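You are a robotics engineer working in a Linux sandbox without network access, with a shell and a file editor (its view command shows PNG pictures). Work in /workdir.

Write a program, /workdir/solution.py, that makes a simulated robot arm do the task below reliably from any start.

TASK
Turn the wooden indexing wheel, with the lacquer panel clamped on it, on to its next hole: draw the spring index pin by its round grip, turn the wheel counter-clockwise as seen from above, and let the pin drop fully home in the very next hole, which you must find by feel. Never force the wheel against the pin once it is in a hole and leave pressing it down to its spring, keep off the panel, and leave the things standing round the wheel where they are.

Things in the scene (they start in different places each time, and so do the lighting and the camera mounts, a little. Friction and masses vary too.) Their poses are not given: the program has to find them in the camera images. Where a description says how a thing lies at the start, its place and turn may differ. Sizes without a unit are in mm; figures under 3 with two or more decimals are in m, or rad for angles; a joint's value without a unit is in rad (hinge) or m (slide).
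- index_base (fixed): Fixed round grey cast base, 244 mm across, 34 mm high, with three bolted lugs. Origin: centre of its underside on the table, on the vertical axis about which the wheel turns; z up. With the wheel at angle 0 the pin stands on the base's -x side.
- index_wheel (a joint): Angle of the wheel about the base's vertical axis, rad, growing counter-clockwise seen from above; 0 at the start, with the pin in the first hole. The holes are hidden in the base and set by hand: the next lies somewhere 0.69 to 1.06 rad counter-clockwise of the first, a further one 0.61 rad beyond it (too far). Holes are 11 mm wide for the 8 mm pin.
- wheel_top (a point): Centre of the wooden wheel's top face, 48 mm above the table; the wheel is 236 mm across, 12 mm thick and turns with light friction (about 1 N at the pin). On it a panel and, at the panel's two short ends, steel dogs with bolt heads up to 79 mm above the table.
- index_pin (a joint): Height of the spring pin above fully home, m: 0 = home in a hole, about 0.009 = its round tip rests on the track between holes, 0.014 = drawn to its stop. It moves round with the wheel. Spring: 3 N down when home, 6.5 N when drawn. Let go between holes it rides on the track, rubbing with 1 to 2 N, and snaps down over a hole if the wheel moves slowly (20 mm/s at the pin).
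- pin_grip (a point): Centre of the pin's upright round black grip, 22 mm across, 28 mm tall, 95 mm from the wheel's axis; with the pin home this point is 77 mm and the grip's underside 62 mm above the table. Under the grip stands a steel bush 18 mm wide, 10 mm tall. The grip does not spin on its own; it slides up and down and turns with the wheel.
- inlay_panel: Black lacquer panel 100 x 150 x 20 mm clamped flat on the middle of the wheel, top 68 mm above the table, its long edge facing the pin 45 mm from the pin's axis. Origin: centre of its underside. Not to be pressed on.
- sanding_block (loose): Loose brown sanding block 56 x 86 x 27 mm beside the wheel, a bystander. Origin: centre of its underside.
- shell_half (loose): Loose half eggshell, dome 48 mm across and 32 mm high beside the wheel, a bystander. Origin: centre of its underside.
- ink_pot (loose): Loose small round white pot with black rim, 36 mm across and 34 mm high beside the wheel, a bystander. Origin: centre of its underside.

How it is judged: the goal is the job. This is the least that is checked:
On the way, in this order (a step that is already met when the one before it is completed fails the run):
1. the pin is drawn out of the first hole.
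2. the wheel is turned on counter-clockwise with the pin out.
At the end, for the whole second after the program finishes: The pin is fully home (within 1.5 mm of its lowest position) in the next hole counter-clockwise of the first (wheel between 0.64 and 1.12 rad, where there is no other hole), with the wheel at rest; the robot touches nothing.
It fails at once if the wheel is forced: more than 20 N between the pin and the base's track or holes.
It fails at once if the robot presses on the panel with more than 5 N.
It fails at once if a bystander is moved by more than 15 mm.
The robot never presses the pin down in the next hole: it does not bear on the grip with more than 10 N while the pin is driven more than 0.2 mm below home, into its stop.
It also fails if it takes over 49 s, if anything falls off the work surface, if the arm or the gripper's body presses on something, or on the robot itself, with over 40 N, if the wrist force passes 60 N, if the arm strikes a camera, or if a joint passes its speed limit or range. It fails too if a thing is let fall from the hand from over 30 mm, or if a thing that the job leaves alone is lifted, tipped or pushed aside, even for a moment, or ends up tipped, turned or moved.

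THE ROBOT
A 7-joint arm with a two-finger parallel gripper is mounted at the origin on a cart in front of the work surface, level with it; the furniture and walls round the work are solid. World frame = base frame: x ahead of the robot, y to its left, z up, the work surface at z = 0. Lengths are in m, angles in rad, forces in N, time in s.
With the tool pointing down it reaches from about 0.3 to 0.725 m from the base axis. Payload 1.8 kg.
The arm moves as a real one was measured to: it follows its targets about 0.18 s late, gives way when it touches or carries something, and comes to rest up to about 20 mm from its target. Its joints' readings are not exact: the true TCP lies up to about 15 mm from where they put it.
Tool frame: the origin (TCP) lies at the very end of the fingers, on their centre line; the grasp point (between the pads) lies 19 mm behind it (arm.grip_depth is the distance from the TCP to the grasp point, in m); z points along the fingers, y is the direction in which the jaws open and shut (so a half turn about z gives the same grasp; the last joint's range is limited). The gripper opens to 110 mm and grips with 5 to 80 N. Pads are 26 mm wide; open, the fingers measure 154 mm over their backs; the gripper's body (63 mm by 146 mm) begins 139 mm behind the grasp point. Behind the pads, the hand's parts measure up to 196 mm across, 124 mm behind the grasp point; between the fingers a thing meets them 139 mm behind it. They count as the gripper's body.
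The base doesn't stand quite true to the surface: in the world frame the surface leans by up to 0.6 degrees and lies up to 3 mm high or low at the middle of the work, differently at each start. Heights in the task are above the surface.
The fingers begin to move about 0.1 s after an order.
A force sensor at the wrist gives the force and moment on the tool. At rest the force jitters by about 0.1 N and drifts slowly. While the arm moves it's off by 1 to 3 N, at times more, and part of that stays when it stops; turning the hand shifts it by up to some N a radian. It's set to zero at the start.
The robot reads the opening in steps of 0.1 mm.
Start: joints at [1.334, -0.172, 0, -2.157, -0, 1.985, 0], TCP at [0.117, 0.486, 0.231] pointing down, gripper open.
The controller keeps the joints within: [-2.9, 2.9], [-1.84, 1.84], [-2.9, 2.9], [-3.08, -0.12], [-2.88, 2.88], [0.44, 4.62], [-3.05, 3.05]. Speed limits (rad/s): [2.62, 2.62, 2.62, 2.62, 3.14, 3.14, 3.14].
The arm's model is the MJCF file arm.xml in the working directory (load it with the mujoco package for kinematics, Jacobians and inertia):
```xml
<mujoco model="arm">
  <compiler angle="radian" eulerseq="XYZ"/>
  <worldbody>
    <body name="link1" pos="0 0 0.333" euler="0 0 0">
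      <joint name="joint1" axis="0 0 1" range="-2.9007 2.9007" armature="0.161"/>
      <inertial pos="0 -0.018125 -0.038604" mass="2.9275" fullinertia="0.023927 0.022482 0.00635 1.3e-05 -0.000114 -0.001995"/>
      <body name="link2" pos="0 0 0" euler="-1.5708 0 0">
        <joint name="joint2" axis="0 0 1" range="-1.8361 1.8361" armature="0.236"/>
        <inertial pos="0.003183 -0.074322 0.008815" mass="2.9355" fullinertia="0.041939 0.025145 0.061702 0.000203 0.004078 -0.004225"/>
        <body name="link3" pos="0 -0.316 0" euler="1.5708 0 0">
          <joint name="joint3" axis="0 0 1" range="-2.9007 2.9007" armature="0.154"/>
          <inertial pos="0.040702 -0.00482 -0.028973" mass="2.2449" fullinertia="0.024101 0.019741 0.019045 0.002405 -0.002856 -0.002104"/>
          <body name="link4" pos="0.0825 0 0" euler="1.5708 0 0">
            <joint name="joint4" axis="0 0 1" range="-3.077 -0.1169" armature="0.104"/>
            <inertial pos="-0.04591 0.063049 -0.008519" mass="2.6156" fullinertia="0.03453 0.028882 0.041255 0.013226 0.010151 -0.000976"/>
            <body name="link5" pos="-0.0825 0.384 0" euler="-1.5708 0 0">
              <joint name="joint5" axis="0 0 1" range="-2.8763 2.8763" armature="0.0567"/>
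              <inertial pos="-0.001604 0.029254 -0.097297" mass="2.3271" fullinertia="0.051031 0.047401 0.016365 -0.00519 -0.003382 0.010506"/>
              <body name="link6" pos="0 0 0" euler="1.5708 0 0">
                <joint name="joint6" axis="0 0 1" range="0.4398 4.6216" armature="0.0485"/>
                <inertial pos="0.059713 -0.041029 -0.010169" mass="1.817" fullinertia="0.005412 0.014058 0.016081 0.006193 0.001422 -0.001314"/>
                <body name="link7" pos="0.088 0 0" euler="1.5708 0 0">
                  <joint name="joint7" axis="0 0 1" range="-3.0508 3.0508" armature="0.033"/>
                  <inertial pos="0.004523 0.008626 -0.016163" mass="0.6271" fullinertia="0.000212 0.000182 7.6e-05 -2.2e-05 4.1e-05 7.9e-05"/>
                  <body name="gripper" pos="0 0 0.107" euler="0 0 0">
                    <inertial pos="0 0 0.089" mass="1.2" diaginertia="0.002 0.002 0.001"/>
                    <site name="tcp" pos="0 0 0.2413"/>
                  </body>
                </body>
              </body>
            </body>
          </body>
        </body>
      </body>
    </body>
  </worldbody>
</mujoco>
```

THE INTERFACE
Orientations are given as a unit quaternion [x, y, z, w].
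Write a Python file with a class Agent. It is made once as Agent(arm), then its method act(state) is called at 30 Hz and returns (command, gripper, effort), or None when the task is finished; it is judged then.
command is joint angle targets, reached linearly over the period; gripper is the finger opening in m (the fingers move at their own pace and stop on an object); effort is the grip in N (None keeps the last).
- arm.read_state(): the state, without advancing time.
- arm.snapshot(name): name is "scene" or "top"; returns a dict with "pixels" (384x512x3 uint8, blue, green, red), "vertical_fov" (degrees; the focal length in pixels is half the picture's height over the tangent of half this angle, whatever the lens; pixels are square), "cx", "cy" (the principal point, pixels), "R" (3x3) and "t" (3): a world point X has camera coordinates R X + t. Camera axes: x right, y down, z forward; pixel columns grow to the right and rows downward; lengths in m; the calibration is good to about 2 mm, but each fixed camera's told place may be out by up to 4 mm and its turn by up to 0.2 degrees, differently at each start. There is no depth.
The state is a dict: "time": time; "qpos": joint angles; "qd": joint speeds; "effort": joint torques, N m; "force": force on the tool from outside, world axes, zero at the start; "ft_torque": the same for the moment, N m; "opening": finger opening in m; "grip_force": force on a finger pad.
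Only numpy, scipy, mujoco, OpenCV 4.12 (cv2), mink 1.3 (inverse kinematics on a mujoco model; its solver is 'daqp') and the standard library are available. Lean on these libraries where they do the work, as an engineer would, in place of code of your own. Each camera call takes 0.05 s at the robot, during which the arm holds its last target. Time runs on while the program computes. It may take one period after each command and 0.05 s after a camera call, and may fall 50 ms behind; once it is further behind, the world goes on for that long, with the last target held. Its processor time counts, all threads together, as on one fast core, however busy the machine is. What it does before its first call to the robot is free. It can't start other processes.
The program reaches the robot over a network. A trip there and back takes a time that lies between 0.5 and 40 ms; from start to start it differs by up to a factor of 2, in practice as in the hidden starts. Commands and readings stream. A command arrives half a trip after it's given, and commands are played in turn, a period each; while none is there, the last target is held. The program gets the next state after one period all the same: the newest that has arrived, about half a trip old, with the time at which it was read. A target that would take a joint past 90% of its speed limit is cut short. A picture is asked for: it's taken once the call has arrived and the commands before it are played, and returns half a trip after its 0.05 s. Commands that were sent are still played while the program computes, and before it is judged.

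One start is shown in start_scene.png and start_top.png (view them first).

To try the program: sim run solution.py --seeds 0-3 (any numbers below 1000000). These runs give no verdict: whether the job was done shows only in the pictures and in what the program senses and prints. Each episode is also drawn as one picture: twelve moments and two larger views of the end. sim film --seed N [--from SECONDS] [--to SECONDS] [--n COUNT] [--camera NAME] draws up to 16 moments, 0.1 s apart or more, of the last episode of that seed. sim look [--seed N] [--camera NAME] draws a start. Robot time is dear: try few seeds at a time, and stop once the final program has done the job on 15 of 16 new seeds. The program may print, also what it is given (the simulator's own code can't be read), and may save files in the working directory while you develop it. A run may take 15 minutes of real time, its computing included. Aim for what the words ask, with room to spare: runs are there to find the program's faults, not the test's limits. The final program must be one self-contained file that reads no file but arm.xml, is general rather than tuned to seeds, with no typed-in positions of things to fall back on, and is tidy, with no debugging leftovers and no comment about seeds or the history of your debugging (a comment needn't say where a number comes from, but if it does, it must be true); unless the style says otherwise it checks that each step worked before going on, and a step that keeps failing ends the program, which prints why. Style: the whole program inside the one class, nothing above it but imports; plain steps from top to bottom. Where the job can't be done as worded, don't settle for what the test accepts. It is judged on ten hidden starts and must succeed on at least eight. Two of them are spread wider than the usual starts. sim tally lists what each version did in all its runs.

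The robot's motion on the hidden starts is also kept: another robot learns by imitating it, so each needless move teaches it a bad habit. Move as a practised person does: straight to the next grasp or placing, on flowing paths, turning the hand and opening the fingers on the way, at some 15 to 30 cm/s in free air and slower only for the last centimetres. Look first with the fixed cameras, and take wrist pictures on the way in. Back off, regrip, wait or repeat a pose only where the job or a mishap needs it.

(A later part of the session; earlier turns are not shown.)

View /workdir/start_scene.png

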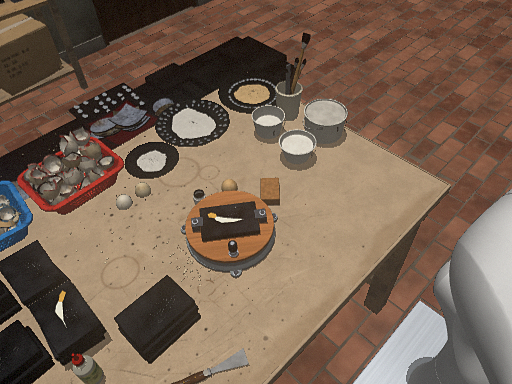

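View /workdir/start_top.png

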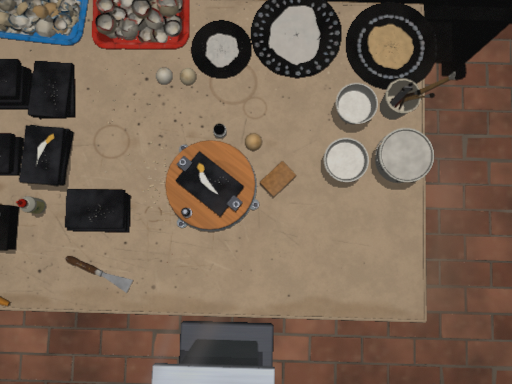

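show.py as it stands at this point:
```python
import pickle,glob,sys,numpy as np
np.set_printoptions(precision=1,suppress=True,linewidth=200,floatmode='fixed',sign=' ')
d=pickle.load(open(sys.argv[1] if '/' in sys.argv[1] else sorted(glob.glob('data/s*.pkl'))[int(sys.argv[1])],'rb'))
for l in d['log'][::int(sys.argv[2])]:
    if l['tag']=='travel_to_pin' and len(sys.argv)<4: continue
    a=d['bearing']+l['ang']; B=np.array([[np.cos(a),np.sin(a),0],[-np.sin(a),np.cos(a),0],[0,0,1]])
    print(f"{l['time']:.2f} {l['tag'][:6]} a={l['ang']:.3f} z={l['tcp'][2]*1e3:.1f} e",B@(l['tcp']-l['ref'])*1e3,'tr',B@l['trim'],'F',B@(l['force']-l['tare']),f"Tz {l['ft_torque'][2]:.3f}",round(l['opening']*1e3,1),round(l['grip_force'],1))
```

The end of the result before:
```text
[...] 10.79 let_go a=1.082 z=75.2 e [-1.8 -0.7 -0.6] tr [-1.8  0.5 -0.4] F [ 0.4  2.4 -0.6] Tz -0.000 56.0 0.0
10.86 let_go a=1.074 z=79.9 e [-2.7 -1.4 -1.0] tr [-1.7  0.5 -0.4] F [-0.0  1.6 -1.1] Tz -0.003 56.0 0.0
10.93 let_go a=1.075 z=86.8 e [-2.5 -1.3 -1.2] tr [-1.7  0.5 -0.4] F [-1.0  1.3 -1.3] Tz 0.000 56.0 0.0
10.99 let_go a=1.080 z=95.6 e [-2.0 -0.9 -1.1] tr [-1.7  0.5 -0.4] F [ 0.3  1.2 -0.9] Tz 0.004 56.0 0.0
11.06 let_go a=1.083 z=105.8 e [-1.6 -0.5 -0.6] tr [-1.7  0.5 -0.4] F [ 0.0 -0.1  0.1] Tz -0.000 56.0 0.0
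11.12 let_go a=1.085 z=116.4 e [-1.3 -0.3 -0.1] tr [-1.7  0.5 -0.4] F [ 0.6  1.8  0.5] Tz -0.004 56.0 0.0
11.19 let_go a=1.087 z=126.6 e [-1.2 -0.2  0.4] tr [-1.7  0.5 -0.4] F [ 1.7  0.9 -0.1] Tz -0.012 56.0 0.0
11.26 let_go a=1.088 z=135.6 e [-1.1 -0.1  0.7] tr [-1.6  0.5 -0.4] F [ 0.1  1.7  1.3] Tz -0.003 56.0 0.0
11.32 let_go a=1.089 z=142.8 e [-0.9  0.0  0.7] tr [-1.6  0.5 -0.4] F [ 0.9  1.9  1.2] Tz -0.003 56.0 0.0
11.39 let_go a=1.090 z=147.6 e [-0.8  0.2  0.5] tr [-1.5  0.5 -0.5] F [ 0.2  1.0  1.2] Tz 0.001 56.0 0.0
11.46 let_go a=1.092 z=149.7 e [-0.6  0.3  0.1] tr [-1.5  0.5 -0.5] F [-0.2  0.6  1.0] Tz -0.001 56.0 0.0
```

View /workdir/pics/film_15_0.png

```bash
cd /workdir; python show.py -2 2 | grep -E "feel|let_go|close"; python show.py -3 2| grep -E "feel|let_go|close"
```

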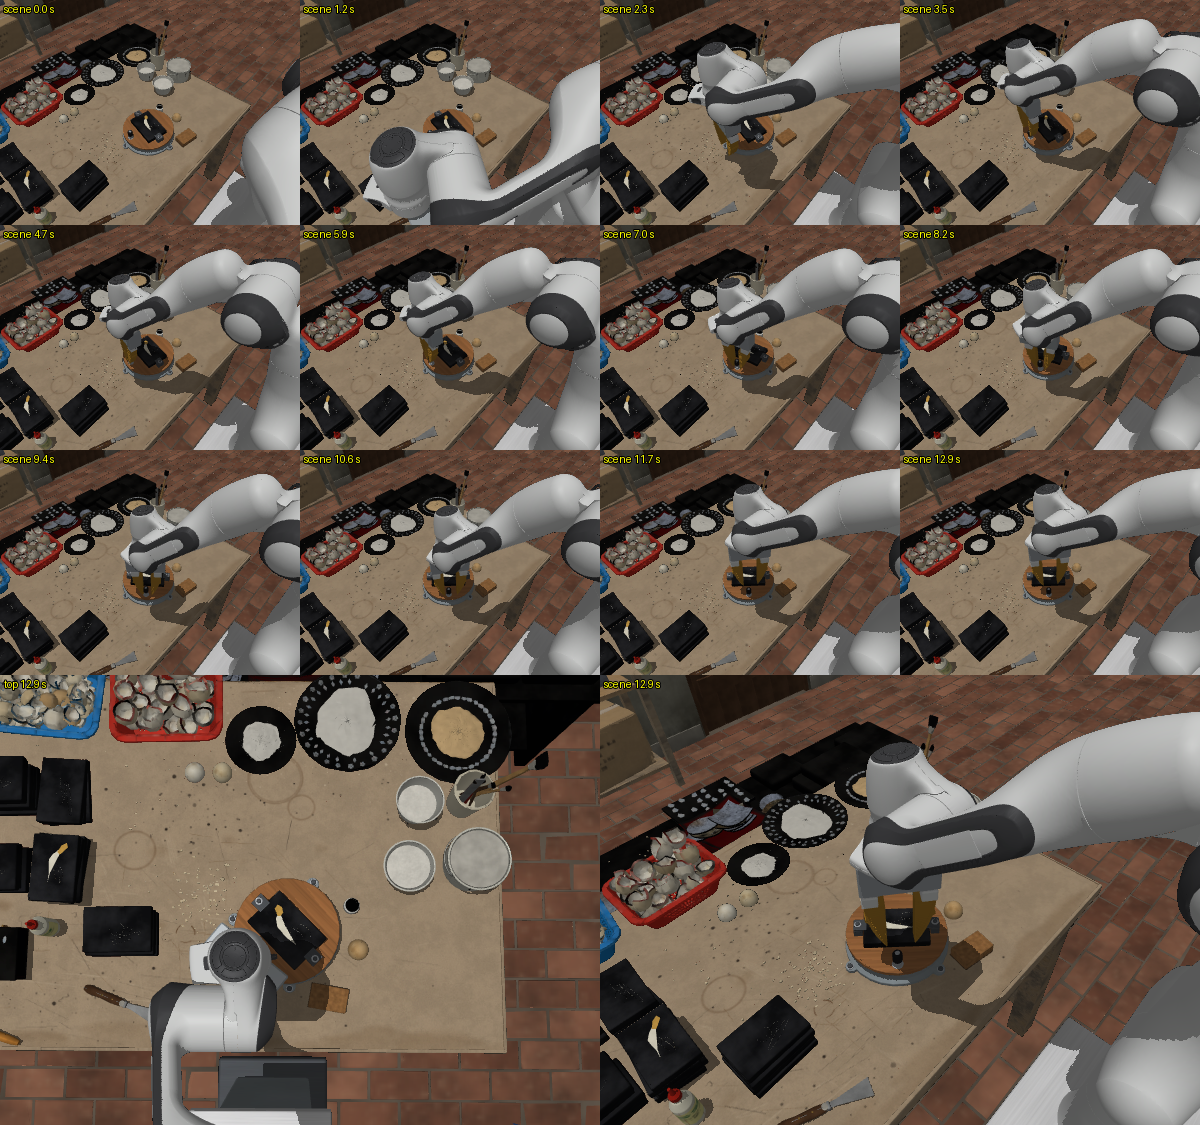

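```text
4.18 close_ a=-0.039 z=74.0 e [-0.0 -1.0  0.1] tr [-0.2 -0.3 -0.1] F [ 0.0  0.0  0.0] Tz -0.004 56.0 0.0
4.25 close_ a=-0.038 z=73.6 e [-0.0 -0.8  0.3] tr [-0.2 -0.3 -0.1] F [ 0.0  0.0  0.0] Tz 0.004 56.0 0.0
4.32 close_ a=-0.038 z=73.7 e [-0.0 -0.9  0.4] tr [-0.2 -0.2 -0.1] F [ 0.0  0.0  0.0] Tz -0.009 52.4 0.0
4.38 close_ a=-0.038 z=73.7 e [-0.0 -0.9  0.4] tr [-0.2 -0.2 -0.2] F [-0.1  0.1 -0.0] Tz 0.009 45.8 0.0
4.45 close_ a=-0.038 z=73.7 e [-0.0 -0.9  0.4] tr [-0.2 -0.2 -0.2] F [ 0.1  0.2  0.1] Tz -0.003 39.9 0.0
4.52 close_ a=-0.038 z=73.7 e [-0.0 -0.8  0.4] tr [-0.2 -0.2 -0.2] F [-0.2  0.1  0.1] Tz -0.002 35.2 0.0
4.58 close_ a=-0.038 z=73.7 e [-0.0 -0.8  0.4] tr [-0.2 -0.2 -0.3] F [-0.1  0.1  0.3] Tz -0.004 31.0 0.0
4.65 close_ a=-0.038 z=73.7 e [-0.0 -0.9  0.4] tr [-0.1 -0.2 -0.3] F [-0.4 -2.0 -0.4] Tz -0.001 26.9 1.0
4.72 close_ a=-0.039 z=73.7 e [-0.0 -1.0  0.4] tr [-0.1 -0.2 -0.3] F [ 0.1 -2.9 -1.2] Tz 0.013 22.8 1.9
4.78 close_ a=-0.054 z=74.0 e [-0.1 -2.2  0.7] tr [-0.1 -0.2 -0.4] F [ 1.2 -3.2 -3.2] Tz 0.003 19.3 14.8
6.58 feel_f a=0.408 z=84.4 e [ 0.5  1.3  0.3] tr [-0.1 -0.1  1.1] F [-0.6 -0.3 -6.8] Tz -0.066 19.3 15.0
6.65 feel_f a=0.427 z=83.6 e [ 0.5  1.3  0.3] tr [-0.1 -0.2  1.1] F [-0.2  0.7 -7.1] Tz -0.065 19.3 15.0
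6.72 feel_f a=0.444 z=82.6 e [ 0.8  1.7 -0.3] tr [-0.1 -0.3  1.1] F [-0.5 -1.9 -3.9] Tz -0.002 20.9 1.4
6.78 feel_f a=0.466 z=81.4 e [ 1.2  2.5 -0.7] tr [-0.2 -0.4  1.1] F [-0.1 -0.3 -0.8] Tz -0.003 30.5 0.0
6.85 feel_f a=0.485 z=80.5 e [ 1.3  3.2 -0.9] tr [-0.3 -0.6  1.2] F [-0.4 -0.1  0.1] Tz 0.001 33.1 0.0
6.92 feel_f a=0.499 z=79.9 e [ 1.0  3.3 -0.7] tr [-0.4 -0.8  1.2] F [-0.2  0.5  0.6] Tz 0.006 33.8 0.0
6.98 feel_f a=0.508 z=79.4 e [ 0.6  3.0 -0.3] tr [-0.4 -1.0  1.3] F [-0.5  0.2  0.4] Tz -0.005 33.9 0.0
7.05 feel_f a=0.514 z=79.0 e [ 0.0  2.3  0.1] tr [-0.4 -1.2  1.3] F [ 0.5 -0.3  0.1] Tz 0.001 34.1 0.3
7.12 feel_f a=0.514 z=78.8 e [-0.5  1.1  0.6] tr [-0.4 -1.3  1.2] F [-0.1 -0.8  0.3] Tz 0.007 34.1 0.2
7.18 feel_f a=0.515 z=78.5 e [-0.9 -0.0  1.1] tr [-0.4 -1.3  1.2] F [ 0.1 -0.4  0.5] Tz 0.010 34.1 0.3
7.25 feel_f a=0.517 z=78.5 e [-1.1 -1.0  1.5] tr [-0.3 -1.2  1.1] F [ 0.3 -0.5 -0.2] Tz 0.004 34.1 0.6
7.32 feel_f a=0.521 z=79.1 e [-1.2 -1.8  2.1] tr [-0.2 -1.1  0.9] F [ 0.1 -1.0 -2.3] Tz -0.014 34.1 1.1
7.38 feel_f a=0.522 z=79.0 e [-1.3 -2.9  2.1] tr [-0.1 -0.9  0.8] F [-0.1 -2.2 -2.1] Tz -0.018 34.1 1.3
7.45 feel_f a=0.523 z=78.7 e [-1.5 -4.0  1.7] tr [-0.1 -0.7  0.6] F [-0.4 -2.7 -1.0] Tz -0.001 34.1 1.5
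7.52 feel_f a=0.525 z=78.6 e [-1.7 -5.0  1.7] tr [-0.0 -0.5  0.5] F [-0.1 -3.8 -1.3] Tz -0.006 34.1 1.8
7.58 feel_f a=0.529 z=78.7 e [-1.7 -5.8  1.7] tr [-0.0 -0.2  0.4] F [-0.7 -3.2 -0.5] Tz -0.020 34.1 1.5
7.65 feel_f a=0.542 z=78.5 e [-1.7 -5.8  1.6] tr [-0.0  0.0  0.3] F [-0.6 -2.8 -0.6] Tz -0.005 34.1 1.6
7.72 feel_f a=0.556 z=78.5 e [-1.8 -5.7  1.6] tr [ 0.0  0.3  0.2] F [ 0.1 -3.1 -1.2] Tz 0.006 34.1 1.7
7.78 feel_f a=0.572 z=78.5 e [-1.7 -5.4  1.5] tr [ 0.0  0.5  0.1] F [ 0.7 -2.6 -0.9] Tz -0.004 34.1 1.7
7.85 feel_f a=0.589 z=78.4 e [-1.6 -4.9  1.4] tr [ 0.1  0.8 -0.0] F [-0.2 -2.3 -0.4] Tz -0.011 34.1 1.8
7.92 feel_f a=0.609 z=78.2 e [-1.4 -4.3  1.3] tr [ 0.1  1.0 -0.1] F [-0.2 -3.2 -0.1] Tz -0.011 34.1 2.0
7.98 feel_f a=0.628 z=78.1 e [-1.3 -3.6  1.1] tr [ 0.2  1.3 -0.2] F [ 0.4 -3.6  0.5] Tz -0.016 34.1 2.1
8.05 feel_f a=0.644 z=78.1 e [-1.2 -3.3  1.1] tr [ 0.3  1.5 -0.3] F [ 0.2 -3.6  0.6] Tz -0.003 34.1 1.8
8.12 feel_f a=0.661 z=78.1 e [-1.0 -2.9  1.1] tr [ 0.4  1.7 -0.4] F [-0.4 -3.7  1.0] Tz -0.013 34.1 1.7
8.18 feel_f a=0.678 z=78.0 e [-0.9 -2.5  1.0] tr [ 0.5  1.9 -0.4] F [-0.8 -2.5 -0.2] Tz -0.009 34.1 1.4
8.25 feel_f a=0.696 z=77.6 e [-0.7 -2.0  0.7] tr [ 0.6  2.0 -0.5] F [-0.3 -5.1  0.6] Tz -0.029 34.1 2.8
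8.32 feel_f a=0.707 z=77.9 e [-0.8 -2.1  0.9] tr [ 0.7  2.1 -0.6] F [-0.1 -4.0  0.7] Tz -0.010 34.1 2.0
8.38 feel_f a=0.721 z=77.9 e [-0.6 -2.0  1.0] tr [ 0.7  2.3 -0.6] F [-0.6 -3.2  0.7] Tz -0.026 34.1 1.5
8.45 feel_f a=0.740 z=77.7 e [-0.5 -1.4  0.8] tr [ 0.8  2.4 -0.7] F [-1.5 -3.0  0.7] Tz -0.016 34.1 1.6
8.52 feel_f a=0.759 z=77.7 e [-0.3 -0.8  0.7] tr [ 0.9  2.4 -0.7] F [-0.5 -3.2  1.5] Tz -0.001 34.1 2.0
8.58 feel_f a=0.775 z=77.7 e [-0.2 -0.5  0.8] tr [ 0.9  2.4 -0.8] F [-1.0 -3.2  0.1] Tz -0.012 34.1 1.7
8.65 feel_f a=0.790 z=77.7 e [ 0.0 -0.2  0.7] tr [ 1.0  2.4 -0.8] F [-1.2 -3.4  0.9] Tz -0.026 34.1 1.8
8.72 feel_f a=0.806 z=77.6 e [ 0.1  0.1  0.7] tr [ 1.0  2.4 -0.9] F [-1.2 -2.7 -1.2] Tz -0.015 34.1 1.2
8.78 feel_f a=0.823 z=77.3 e [ 0.3  0.5  0.3] tr [ 1.0  2.4 -0.9] F [-1.0 -3.8  1.4] Tz -0.026 34.1 2.3
8.85 feel_f a=0.833 z=77.5 e [ 0.1  0.2  0.6] tr [ 1.0  2.4 -0.9] F [-0.3 -3.7  1.6] Tz -0.021 34.1 2.1
8.92 feel_f a=0.841 z=77.7 e [ 0.2 -0.2  0.7] tr [ 1.1  2.3 -1.0] F [-0.7 -3.7  0.5] Tz -0.023 34.1 2.0
8.98 feel_f a=0.851 z=77.7 e [ 0.3 -0.4  0.8] tr [ 1.1  2.4 -1.0] F [-1.1 -3.3  0.8] Tz -0.025 34.1 1.8
9.05 feel_f a=0.867 z=77.5 e [ 0.3 -0.1  0.6] tr [ 1.1  2.4 -1.1] F [-1.2 -4.0  1.5] Tz -0.035 34.1 2.6
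9.12 feel_f a=0.881 z=77.5 e [ 0.3 -0.0  0.5] tr [ 1.1  2.4 -1.1] F [-0.6 -2.9  1.8] Tz -0.009 34.1 1.6
9.18 feel_f a=0.895 z=77.5 e [ 0.4  0.2  0.5] tr [ 1.1  2.3 -1.2] F [-0.8 -3.6  0.7] Tz -0.014 34.1 1.7
9.25 feel_f a=0.910 z=77.5 e [ 0.6  0.3  0.5] tr [ 1.1  2.3 -1.2] F [-0.8 -3.8  1.2] Tz -0.020 34.1 1.8
9.32 feel_f a=0.923 z=77.5 e [ 0.6  0.4  0.6] tr [ 1.1  2.2 -1.2] F [-1.0 -3.0  1.1] Tz -0.024 34.1 1.7
9.38 feel_f a=0.937 z=77.3 e [ 0.8  0.5  0.4] tr [ 1.0  2.2 -1.3] F [-1.3 -3.2  0.4] Tz -0.036 34.1 1.6
9.45 feel_f a=0.961 z=76.4 e [ 1.7  1.5 -0.6] tr [ 1.0  2.1 -1.3] F [-0.5 -0.7  0.3] Tz -0.010 34.1 0.0
9.52 feel_f a=0.993 z=74.9 e [ 2.9  3.5 -2.0] tr [ 0.9  1.9 -1.1] F [-0.3 -0.3  0.6] Tz -0.016 34.1 0.9
9.58 feel_f a=1.018 z=74.3 e [ 3.3  4.7 -2.6] tr [ 0.9  1.6 -1.0] F [-0.7 -0.5  0.4] Tz -0.015 34.1 0.8
9.65 feel_f a=1.028 z=74.5 e [ 3.0  4.4 -2.5] tr [ 0.8  1.3 -0.8] F [-0.8 -4.0  0.7] Tz -0.020 34.1 2.5
9.72 feel_f a=1.026 z=74.7 e [ 2.8  3.0 -2.2] tr [ 0.6  1.1 -0.6] F [-1.2 -3.0  0.1] Tz -0.022 34.1 1.6
9.78 feel_f a=1.027 z=74.8 e [ 2.7  1.9 -2.2] tr [ 0.5  1.0 -0.5] F [-1.0 -2.5 -0.6] Tz -0.038 34.1 1.6
9.85 feel_f a=1.029 z=74.8 e [ 2.6  0.9 -2.1] tr [ 0.3  0.9 -0.3] F [-1.7 -3.7 -1.0] Tz -0.046 34.1 2.0
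9.92 feel_f a=1.031 z=75.0 e [ 2.5 -0.1 -2.0] tr [ 0.1  0.9 -0.2] F [-2.1 -3.9 -2.0] Tz -0.044 34.1 2.4
9.98 feel_f a=1.033 z=75.1 e [ 2.4 -1.2 -1.9] tr [-0.1  0.9 -0.0] F [-2.3 -4.9 -2.3] Tz -0.062 34.1 2.7
10.05 feel_f a=1.035 z=75.2 e [ 2.3 -2.2 -1.8] tr [-0.2  1.1  0.1] F [-3.0 -6.0 -2.7] Tz -0.085 34.1 3.1
10.12 feel_f a=1.037 z=75.2 e [ 2.0 -3.2 -1.7] tr [-0.4  1.3  0.2] F [-3.0 -6.2 -4.5] Tz -0.075 34.1 3.4
10.18 let_go a=1.038 z=75.3 e [-0.1  0.1  0.0] tr [-0.4  1.3  0.2] F [-2.4 -6.7 -4.8] Tz -0.080 34.1 3.8
10.25 let_go a=1.039 z=75.3 e [-0.4  0.2  0.1] tr [-0.3  1.2  0.2] F [-2.7 -7.1 -5.1] Tz -0.072 34.1 4.1
10.32 let_go a=1.038 z=75.4 e [-0.6  0.0  0.2] tr [-0.3  1.2  0.2] F [-0.4  0.5 -0.6] Tz 0.008 43.2 0.0
10.38 let_go a=1.039 z=75.4 e [-0.6  0.1  0.2] tr [-0.2  1.2  0.2] F [ 0.5  0.1 -0.1] Tz 0.005 52.8 0.0
10.45 let_go a=1.039 z=75.4 e [-0.6  0.1  0.2] tr [-0.2  1.2  0.2] F [ 0.1  0.3 -0.4] Tz 0.000 55.2 0.0
10.52 let_go a=1.037 z=76.4 e [-1.1 -0.0 -0.2] tr [-0.2  1.2  0.2] F [-0.3 -0.1 -1.6] Tz -0.001 55.8 0.0
10.58 let_go a=1.035 z=79.8 e [-1.8 -0.2 -0.4] tr [-0.2  1.2  0.2] F [-0.6  0.2 -1.5] Tz -0.006 56.0 0.0
10.65 let_go a=1.036 z=85.8 e [-1.6 -0.2 -0.4] tr [-0.2  1.2  0.2] F [-0.6 -0.3 -2.2] Tz 0.002 56.0 0.0
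10.72 let_go a=1.037 z=93.9 e [-1.3 -0.1 -0.1] tr [-0.2  1.2  0.2] F [ 0.2 -1.0 -0.6] Tz -0.005 56.0 0.0
10.78 let_go a=1.037 z=103.5 e [-1.0  0.0  0.5] tr [-0.1  1.2  0.2] F [ 0.0  0.8 -0.2] Tz 0.002 56.0 0.0
10.85 let_go a=1.038 z=113.8 e [-0.8  0.0  1.2] tr [-0.1  1.2  0.2] F [ 0.1  1.0  0.3] Tz -0.008 56.0 0.0
10.92 let_go a=1.038 z=124.1 e [-0.6  0.1  1.8] tr [-0.1  1.2  0.2] F [ 0.4  0.4  1.5] Tz -0.012 56.0 0.0
10.98 let_go a=1.038 z=133.4 e [-0.5  0.1  2.1] tr [-0.1  1.2  0.1] F [-0.1 -0.5  0.4] Tz 0.005 56.0 0.0
11.05 let_go a=1.039 z=141.3 e [-0.4  0.1  2.2] tr [-0.1  1.2  0.0] F [ 0.5 -0.1  1.9] Tz 0.002 56.0 0.0
11.12 let_go a=1.039 z=147.0 e [-0.2  0.2  2.0] tr [-0.1  1.2 -0.1] F [ 1.3  0.4  1.0] Tz -0.002 56.0 0.0
11.18 let_go a=1.040 z=150.4 e [-0.0  0.2  1.7] tr [-0.1  1.2 -0.2] F [-0.1  0.3  0.9] Tz -0.003 56.0 0.0
11.25 let_go a=1.040 z=151.2 e [ 0.1  0.3  1.2] tr [-0.1  1.2 -0.4] F [ 0.4  0.4  0.0] Tz 0.007 56.0 0.0
4.05 close_ a=0.132 z=78.6 e [-0.3  0.7  0.6] tr [-0.1  0.5 -0.4] F [ 0.0  0.0  0.0] Tz 0.005 56.0 0.0
4.12 close_ a=0.131 z=77.7 e [-0.2  0.5  0.9] tr [-0.0  0.5 -0.5] F [ 0.0  0.0  0.0] Tz -0.006 56.0 0.0
4.18 close_ a=0.131 z=77.7 e [-0.2  0.6  1.0] tr [-0.0  0.4 -0.5] F [ 0.0  0.0  0.0] Tz 0.006 54.5 0.0
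4.25 close_ a=0.131 z=77.7 e [-0.2  0.5  1.0] tr [-0.0  0.4 -0.6] F [-0.3  0.5  0.2] Tz -0.002 48.6 0.0
4.32 close_ a=0.131 z=77.7 e [-0.2  0.5  1.0] tr [ 0.0  0.4 -0.7] F [-0.4  0.4  0.4] Tz -0.007 41.8 0.0
4.38 close_ a=0.131 z=77.7 e [-0.2  0.6  1.0] tr [ 0.0  0.4 -0.8] F [-0.4  0.2  0.3] Tz 0.004 37.0 0.0
4.45 close_ a=0.131 z=77.7 e [-0.2  0.5  1.0] tr [ 0.1  0.4 -0.9] F [-0.1  0.1  0.3] Tz 0.003 32.6 0.0
4.52 close_ a=0.131 z=77.7 e [-0.2  0.5  1.0] tr [ 0.1  0.4 -1.0] F [-0.4  0.2  0.1] Tz 0.011 28.5 0.0
4.58 close_ a=0.129 z=77.6 e [-0.1  0.4  0.9] tr [ 0.1  0.4 -1.0] F [-0.6 -1.6  0.9] Tz 0.015 24.4 0.8
4.65 close_ a=0.125 z=77.4 e [-0.2 -0.0  0.7] tr [ 0.1  0.4 -1.1] F [-0.9 -5.6  4.5] Tz 0.017 20.3 4.6
4.72 close_ a=0.120 z=77.3 e [-0.5 -0.6  0.6] tr [ 0.2  0.4 -1.1] F [ 2.9 -3.0  5.1] Tz 0.029 19.1 15.0
6.45 feel_f a=0.398 z=87.7 e [ 1.1  0.3  0.2] tr [ 0.2  0.1  0.1] F [ 0.2  0.7 -6.4] Tz -0.085 19.1 15.0
6.52 feel_f a=0.414 z=87.0 e [ 1.1  0.1  0.3] tr [ 0.2  0.1  0.0] F [ 0.5  0.5 -5.7] Tz -0.092 19.1 15.0
6.58 feel_f a=0.424 z=86.3 e [ 1.1 -0.2  0.0] tr [ 0.1  0.1  0.0] F [-0.1 -0.9  0.5] Tz -0.003 22.2 0.2
6.65 feel_f a=0.448 z=86.2 e [ 0.4  0.8  0.7] tr [ 0.0  0.1  0.0] F [ 0.4  0.4  0.0] Tz 0.009 31.0 0.0
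6.72 feel_f a=0.475 z=86.1 e [-0.3  2.2  1.4] tr [ 0.1 -0.0 -0.1] F [ 1.3  0.1  0.8] Tz 0.002 33.3 0.0
6.78 feel_f a=0.494 z=85.9 e [-0.8  2.8  2.0] tr [ 0.1 -0.2 -0.2] F [ 0.2 -2.5  1.1] Tz 0.028 33.8 1.1
6.85 feel_f a=0.498 z=85.1 e [-0.8  2.0  2.1] tr [ 0.2 -0.4 -0.3] F [-0.9 -3.1  2.8] Tz 0.017 33.9 1.7
6.92 feel_f a=0.498 z=84.5 e [-0.9  0.8  2.2] tr [ 0.2 -0.5 -0.5] F [-1.2 -3.8  2.8] Tz -0.000 34.1 1.7
6.98 feel_f a=0.499 z=84.0 e [-0.9 -0.3  2.5] tr [ 0.3 -0.5 -0.7] F [-1.3 -3.4  3.4] Tz -0.009 34.1 1.8
7.05 feel_f a=0.500 z=83.5 e [-0.9 -1.4  2.8] tr [ 0.3 -0.4 -0.9] F [-1.8 -3.4  3.7] Tz -0.008 34.1 2.1
7.12 feel_f a=0.503 z=83.2 e [-1.0 -2.3  2.9] tr [ 0.4 -0.2 -1.1] F [-2.5 -6.0  4.9] Tz 0.004 34.1 2.9
7.18 feel_f a=0.504 z=83.1 e [-1.0 -3.4  2.8] tr [ 0.5 -0.0 -1.3] F [-2.4 -6.2  4.7] Tz -0.015 34.1 3.0
7.25 feel_f a=0.504 z=83.0 e [-1.1 -4.6  2.7] tr [ 0.6  0.3 -1.5] F [-2.5 -6.0  5.3] Tz -0.032 34.1 3.1
7.32 feel_f a=0.505 z=83.0 e [-1.2 -5.7  2.7] tr [ 0.7  0.6 -1.7] F [-2.4 -6.3  5.5] Tz -0.040 34.1 3.2
7.38 feel_f a=0.506 z=82.9 e [-1.3 -6.8  2.6] tr [ 0.8  0.8 -1.8] F [-2.8 -6.9  5.6] Tz -0.035 34.1 3.4
7.45 feel_f a=0.507 z=82.9 e [-1.3 -8.0  2.6] tr [ 0.9  1.1 -2.0] F [-3.4 -6.9  6.1] Tz -0.046 34.1 3.7
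7.52 feel_f a=0.508 z=82.8 e [-1.4 -9.0  2.5] tr [ 1.0  1.4 -2.2] F [-2.2 -5.9  4.3] Tz -0.039 34.1 2.4
7.58 feel_f a=0.531 z=83.0 e [-1.6 -8.1  2.7] tr [ 1.1  1.7 -2.4] F [-0.4 -4.6  3.5] Tz 0.012 34.1 2.4
7.65 feel_f a=0.552 z=82.7 e [-1.3 -7.3  2.4] tr [ 1.3  1.9 -2.6] F [-0.2 -3.3  3.4] Tz 0.001 34.1 1.6
7.72 feel_f a=0.578 z=82.6 e [-1.1 -6.0  2.3] tr [ 1.4  2.2 -2.7] F [-1.4 -5.3  5.3] Tz 0.006 34.1 3.2
7.78 feel_f a=0.598 z=82.3 e [-1.0 -5.3  2.0] tr [ 1.6  2.4 -2.9] F [ 0.0 -3.9  4.9] Tz 0.002 34.1 2.3
7.85 feel_f a=0.618 z=82.2 e [-0.8 -4.6  1.9] tr [ 1.7  2.6 -3.0] F [-1.2 -6.1  5.2] Tz 0.021 34.1 2.9
7.92 feel_f a=0.629 z=82.1 e [-0.8 -4.8  1.8] tr [ 1.8  2.8 -3.1] F [-1.0 -7.0  6.6] Tz 0.000 34.1 3.6
7.98 feel_f a=0.634 z=82.1 e [-0.8 -5.5  1.8] tr [ 2.0  3.1 -3.3] F [-1.9 -7.3  6.7] Tz -0.011 34.1 3.9
8.05 feel_f a=0.640 z=82.1 e [-0.8 -6.1  1.8] tr [ 2.1  3.3 -3.4] F [-1.4 -4.3  3.0] Tz 0.004 34.1 1.7
8.12 feel_f a=0.664 z=82.4 e [-0.7 -5.1  2.1] tr [ 2.3  3.5 -3.5] F [-1.5 -5.5  3.5] Tz 0.009 34.1 2.8
8.18 feel_f a=0.681 z=82.1 e [-0.5 -4.6  1.8] tr [ 2.4  3.7 -3.7] F [-1.7 -4.7  3.4] Tz -0.003 34.1 2.4
8.25 feel_f a=0.700 z=81.5 e [-0.3 -4.0  1.2] tr [ 2.5  3.9 -3.8] F [-1.4 -6.4  5.0] Tz 0.008 34.1 3.3
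8.32 feel_f a=0.709 z=81.1 e [-0.3 -4.4  0.8] tr [ 2.6  4.1 -3.8] F [-1.3 -8.2  7.3] Tz 0.024 34.1 4.2
8.38 feel_f a=0.713 z=81.3 e [-0.3 -5.1  1.0] tr [ 2.6  4.3 -3.9] F [-2.2 -7.7  6.3] Tz -0.003 34.1 3.6
8.45 feel_f a=0.732 z=81.9 e [-0.3 -4.6  1.6] tr [ 2.8  4.5 -4.0] F [-1.3 -4.4  3.0] Tz 0.017 34.1 2.8
8.52 feel_f a=0.753 z=82.0 e [-0.0 -3.8  1.7] tr [ 2.9  4.7 -4.1] F [-1.4 -6.3  4.1] Tz 0.017 34.1 3.2
8.58 feel_f a=0.769 z=81.7 e [-0.0 -3.4  1.4] tr [ 3.0  4.8 -4.2] F [-1.6 -3.8  2.8] Tz 0.013 34.1 1.7
8.65 feel_f a=0.793 z=81.7 e [ 0.3 -2.3  1.4] tr [ 3.1  5.0 -4.3] F [-1.5 -5.6  4.0] Tz 0.013 34.1 2.7
8.72 feel_f a=0.818 z=81.4 e [ 0.6 -1.2  1.1] tr [ 3.1  5.0 -4.4] F [-0.5 -2.5 -0.3] Tz 0.024 34.1 1.3
8.78 feel_f a=0.847 z=80.5 e [ 1.3  0.4  0.2] tr [ 3.2  4.9 -4.4] F [-0.5 -0.6  0.6] Tz 0.007 34.1 0.8
8.85 feel_f a=0.881 z=80.2 e [ 1.8  2.4 -0.1] tr [ 3.3  4.7 -4.4] F [ 0.3 -0.3  1.2] Tz 0.005 34.1 0.6
8.92 feel_f a=0.913 z=80.3 e [ 2.4  4.2 -0.0] tr [ 3.2  4.3 -4.4] F [-2.1 -7.0  4.0] Tz 0.035 34.1 4.1
8.98 feel_f a=0.912 z=79.4 e [ 2.3  2.9 -0.9] tr [ 3.1  4.1 -4.4] F [-1.7 -5.3  4.5] Tz 0.023 34.1 2.9
9.05 feel_f a=0.912 z=79.2 e [ 2.3  1.7 -1.0] tr [ 2.9  4.0 -4.3] F [-2.8 -4.5  3.7] Tz -0.001 34.1 2.9
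9.12 feel_f a=0.912 z=79.2 e [ 2.1  0.6 -1.0] tr [ 2.8  3.9 -4.2] F [-2.8 -5.2  4.2] Tz -0.009 34.1 2.8
9.18 feel_f a=0.914 z=79.2 e [ 1.8 -0.5 -1.1] tr [ 2.6  3.9 -4.2] F [-2.7 -5.6  4.7] Tz 0.012 34.1 3.2
9.25 feel_f a=0.915 z=79.2 e [ 1.6 -1.6 -1.1] tr [ 2.5  4.0 -4.1] F [-2.8 -5.5  4.8] Tz 0.005 34.1 3.3
9.32 feel_f a=0.915 z=79.2 e [ 1.4 -2.7 -1.0] tr [ 2.4  4.2 -4.0] F [-2.6 -6.3  4.1] Tz 0.012 34.1 3.4
9.38 feel_f a=0.916 z=79.2 e [ 1.2 -3.9 -1.1] tr [ 2.3  4.4 -3.9] F [-2.1 -7.5  4.6] Tz 0.019 34.1 3.7
9.45 feel_f a=0.917 z=79.2 e [ 1.1 -5.0 -1.1] tr [ 2.3  4.6 -3.9] F [-2.5 -7.6  4.6] Tz 0.021 34.1 3.9
9.52 feel_f a=0.918 z=79.2 e [ 0.9 -6.1 -1.1] tr [ 2.2  4.8 -3.8] F [-2.1 -8.1  4.9] Tz 0.018 34.1 4.2
9.58 let_go a=0.919 z=79.1 e [ 0.0  0.0  0.0] tr [ 2.2  4.9 -3.7] F [-2.6 -8.6  5.5] Tz 0.024 34.1 4.5
9.65 let_go a=0.920 z=79.1 e [-0.2  0.1 -0.0] tr [ 2.2  4.9 -3.7] F [-1.6 -8.9  5.0] Tz 0.033 34.1 4.8
9.72 let_go a=0.919 z=78.9 e [-0.3 -0.0 -0.3] tr [ 2.2  4.9 -3.7] F [-0.5 -1.2  0.4] Tz 0.004 37.1 0.3
9.78 let_go a=0.953 z=79.5 e [ 0.4  3.2  0.3] tr [ 2.4  4.7 -3.7] F [ 0.4  0.8  1.0] Tz 0.003 50.7 0.0
9.85 let_go a=0.978 z=80.1 e [ 1.2  5.6  1.0] tr [ 2.5  4.5 -3.8] F [ 0.1  1.2  0.8] Tz -0.010 54.6 0.0
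9.92 let_go a=0.983 z=80.8 e [ 1.4  6.1  0.4] tr [ 2.5  4.5 -3.8] F [-0.2  0.5 -0.9] Tz 0.001 55.7 0.0
9.98 let_go a=0.997 z=83.3 e [ 1.9  7.4 -0.5] tr [ 2.5  4.4 -3.8] F [-0.8  0.6 -1.4] Tz 0.001 56.0 0.0
10.05 let_go a=1.019 z=88.1 e [ 2.6  9.5 -1.4] tr [ 2.6  4.3 -3.8] F [-0.4  1.7 -0.0] Tz 0.003 56.0 0.3
10.12 let_go a=1.022 z=94.3 e [ 2.6  9.8 -2.6] tr [ 2.6  4.3 -3.7] F [ 0.4  0.7 -0.0] Tz 0.006 56.0 0.0
10.18 let_go a=1.027 z=102.3 e [ 2.8 10.2 -3.1] tr [ 2.6  4.2 -3.7] F [-0.8  0.4  1.2] Tz 0.003 56.0 0.0
10.25 let_go a=1.031 z=111.5 e [ 2.9 10.7 -3.1] tr [ 2.6  4.2 -3.7] F [-0.1  1.2  1.0] Tz -0.010 56.0 0.0
10.32 let_go a=1.034 z=121.0 e [ 3.0 11.0 -2.7] tr [ 2.5  4.1 -3.6] F [ 1.3  1.9  0.4] Tz 0.001 56.0 0.0
10.38 let_go a=1.036 z=129.9 e [ 3.0 11.1 -2.4] tr [ 2.5  4.1 -3.6] F [ 0.3  1.3  0.7] Tz 0.009 56.0 0.0
10.45 let_go a=1.035 z=137.4 e [ 3.0 11.0 -2.2] tr [ 2.4  4.0 -3.5] F [-0.2  0.6  2.3] Tz 0.003 56.0 0.0
10.52 let_go a=1.033 z=142.9 e [ 2.9 10.8 -2.4] tr [ 2.2  3.8 -3.3] F [ 1.1  1.0  0.5] Tz -0.016 56.0 0.0
10.58 let_go a=1.028 z=145.9 e [ 2.7 10.4 -2.9] tr [ 2.1  3.6 -3.1] F [-0.3  1.2  1.2] Tz -0.001 56.0 0.0
10.65 let_go a=1.022 z=146.5 e [ 2.5  9.8 -3.5] tr [ 1.9  3.3 -2.9] F [-0.2  0.3  0.5] Tz 0.006 56.0 0.0
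```

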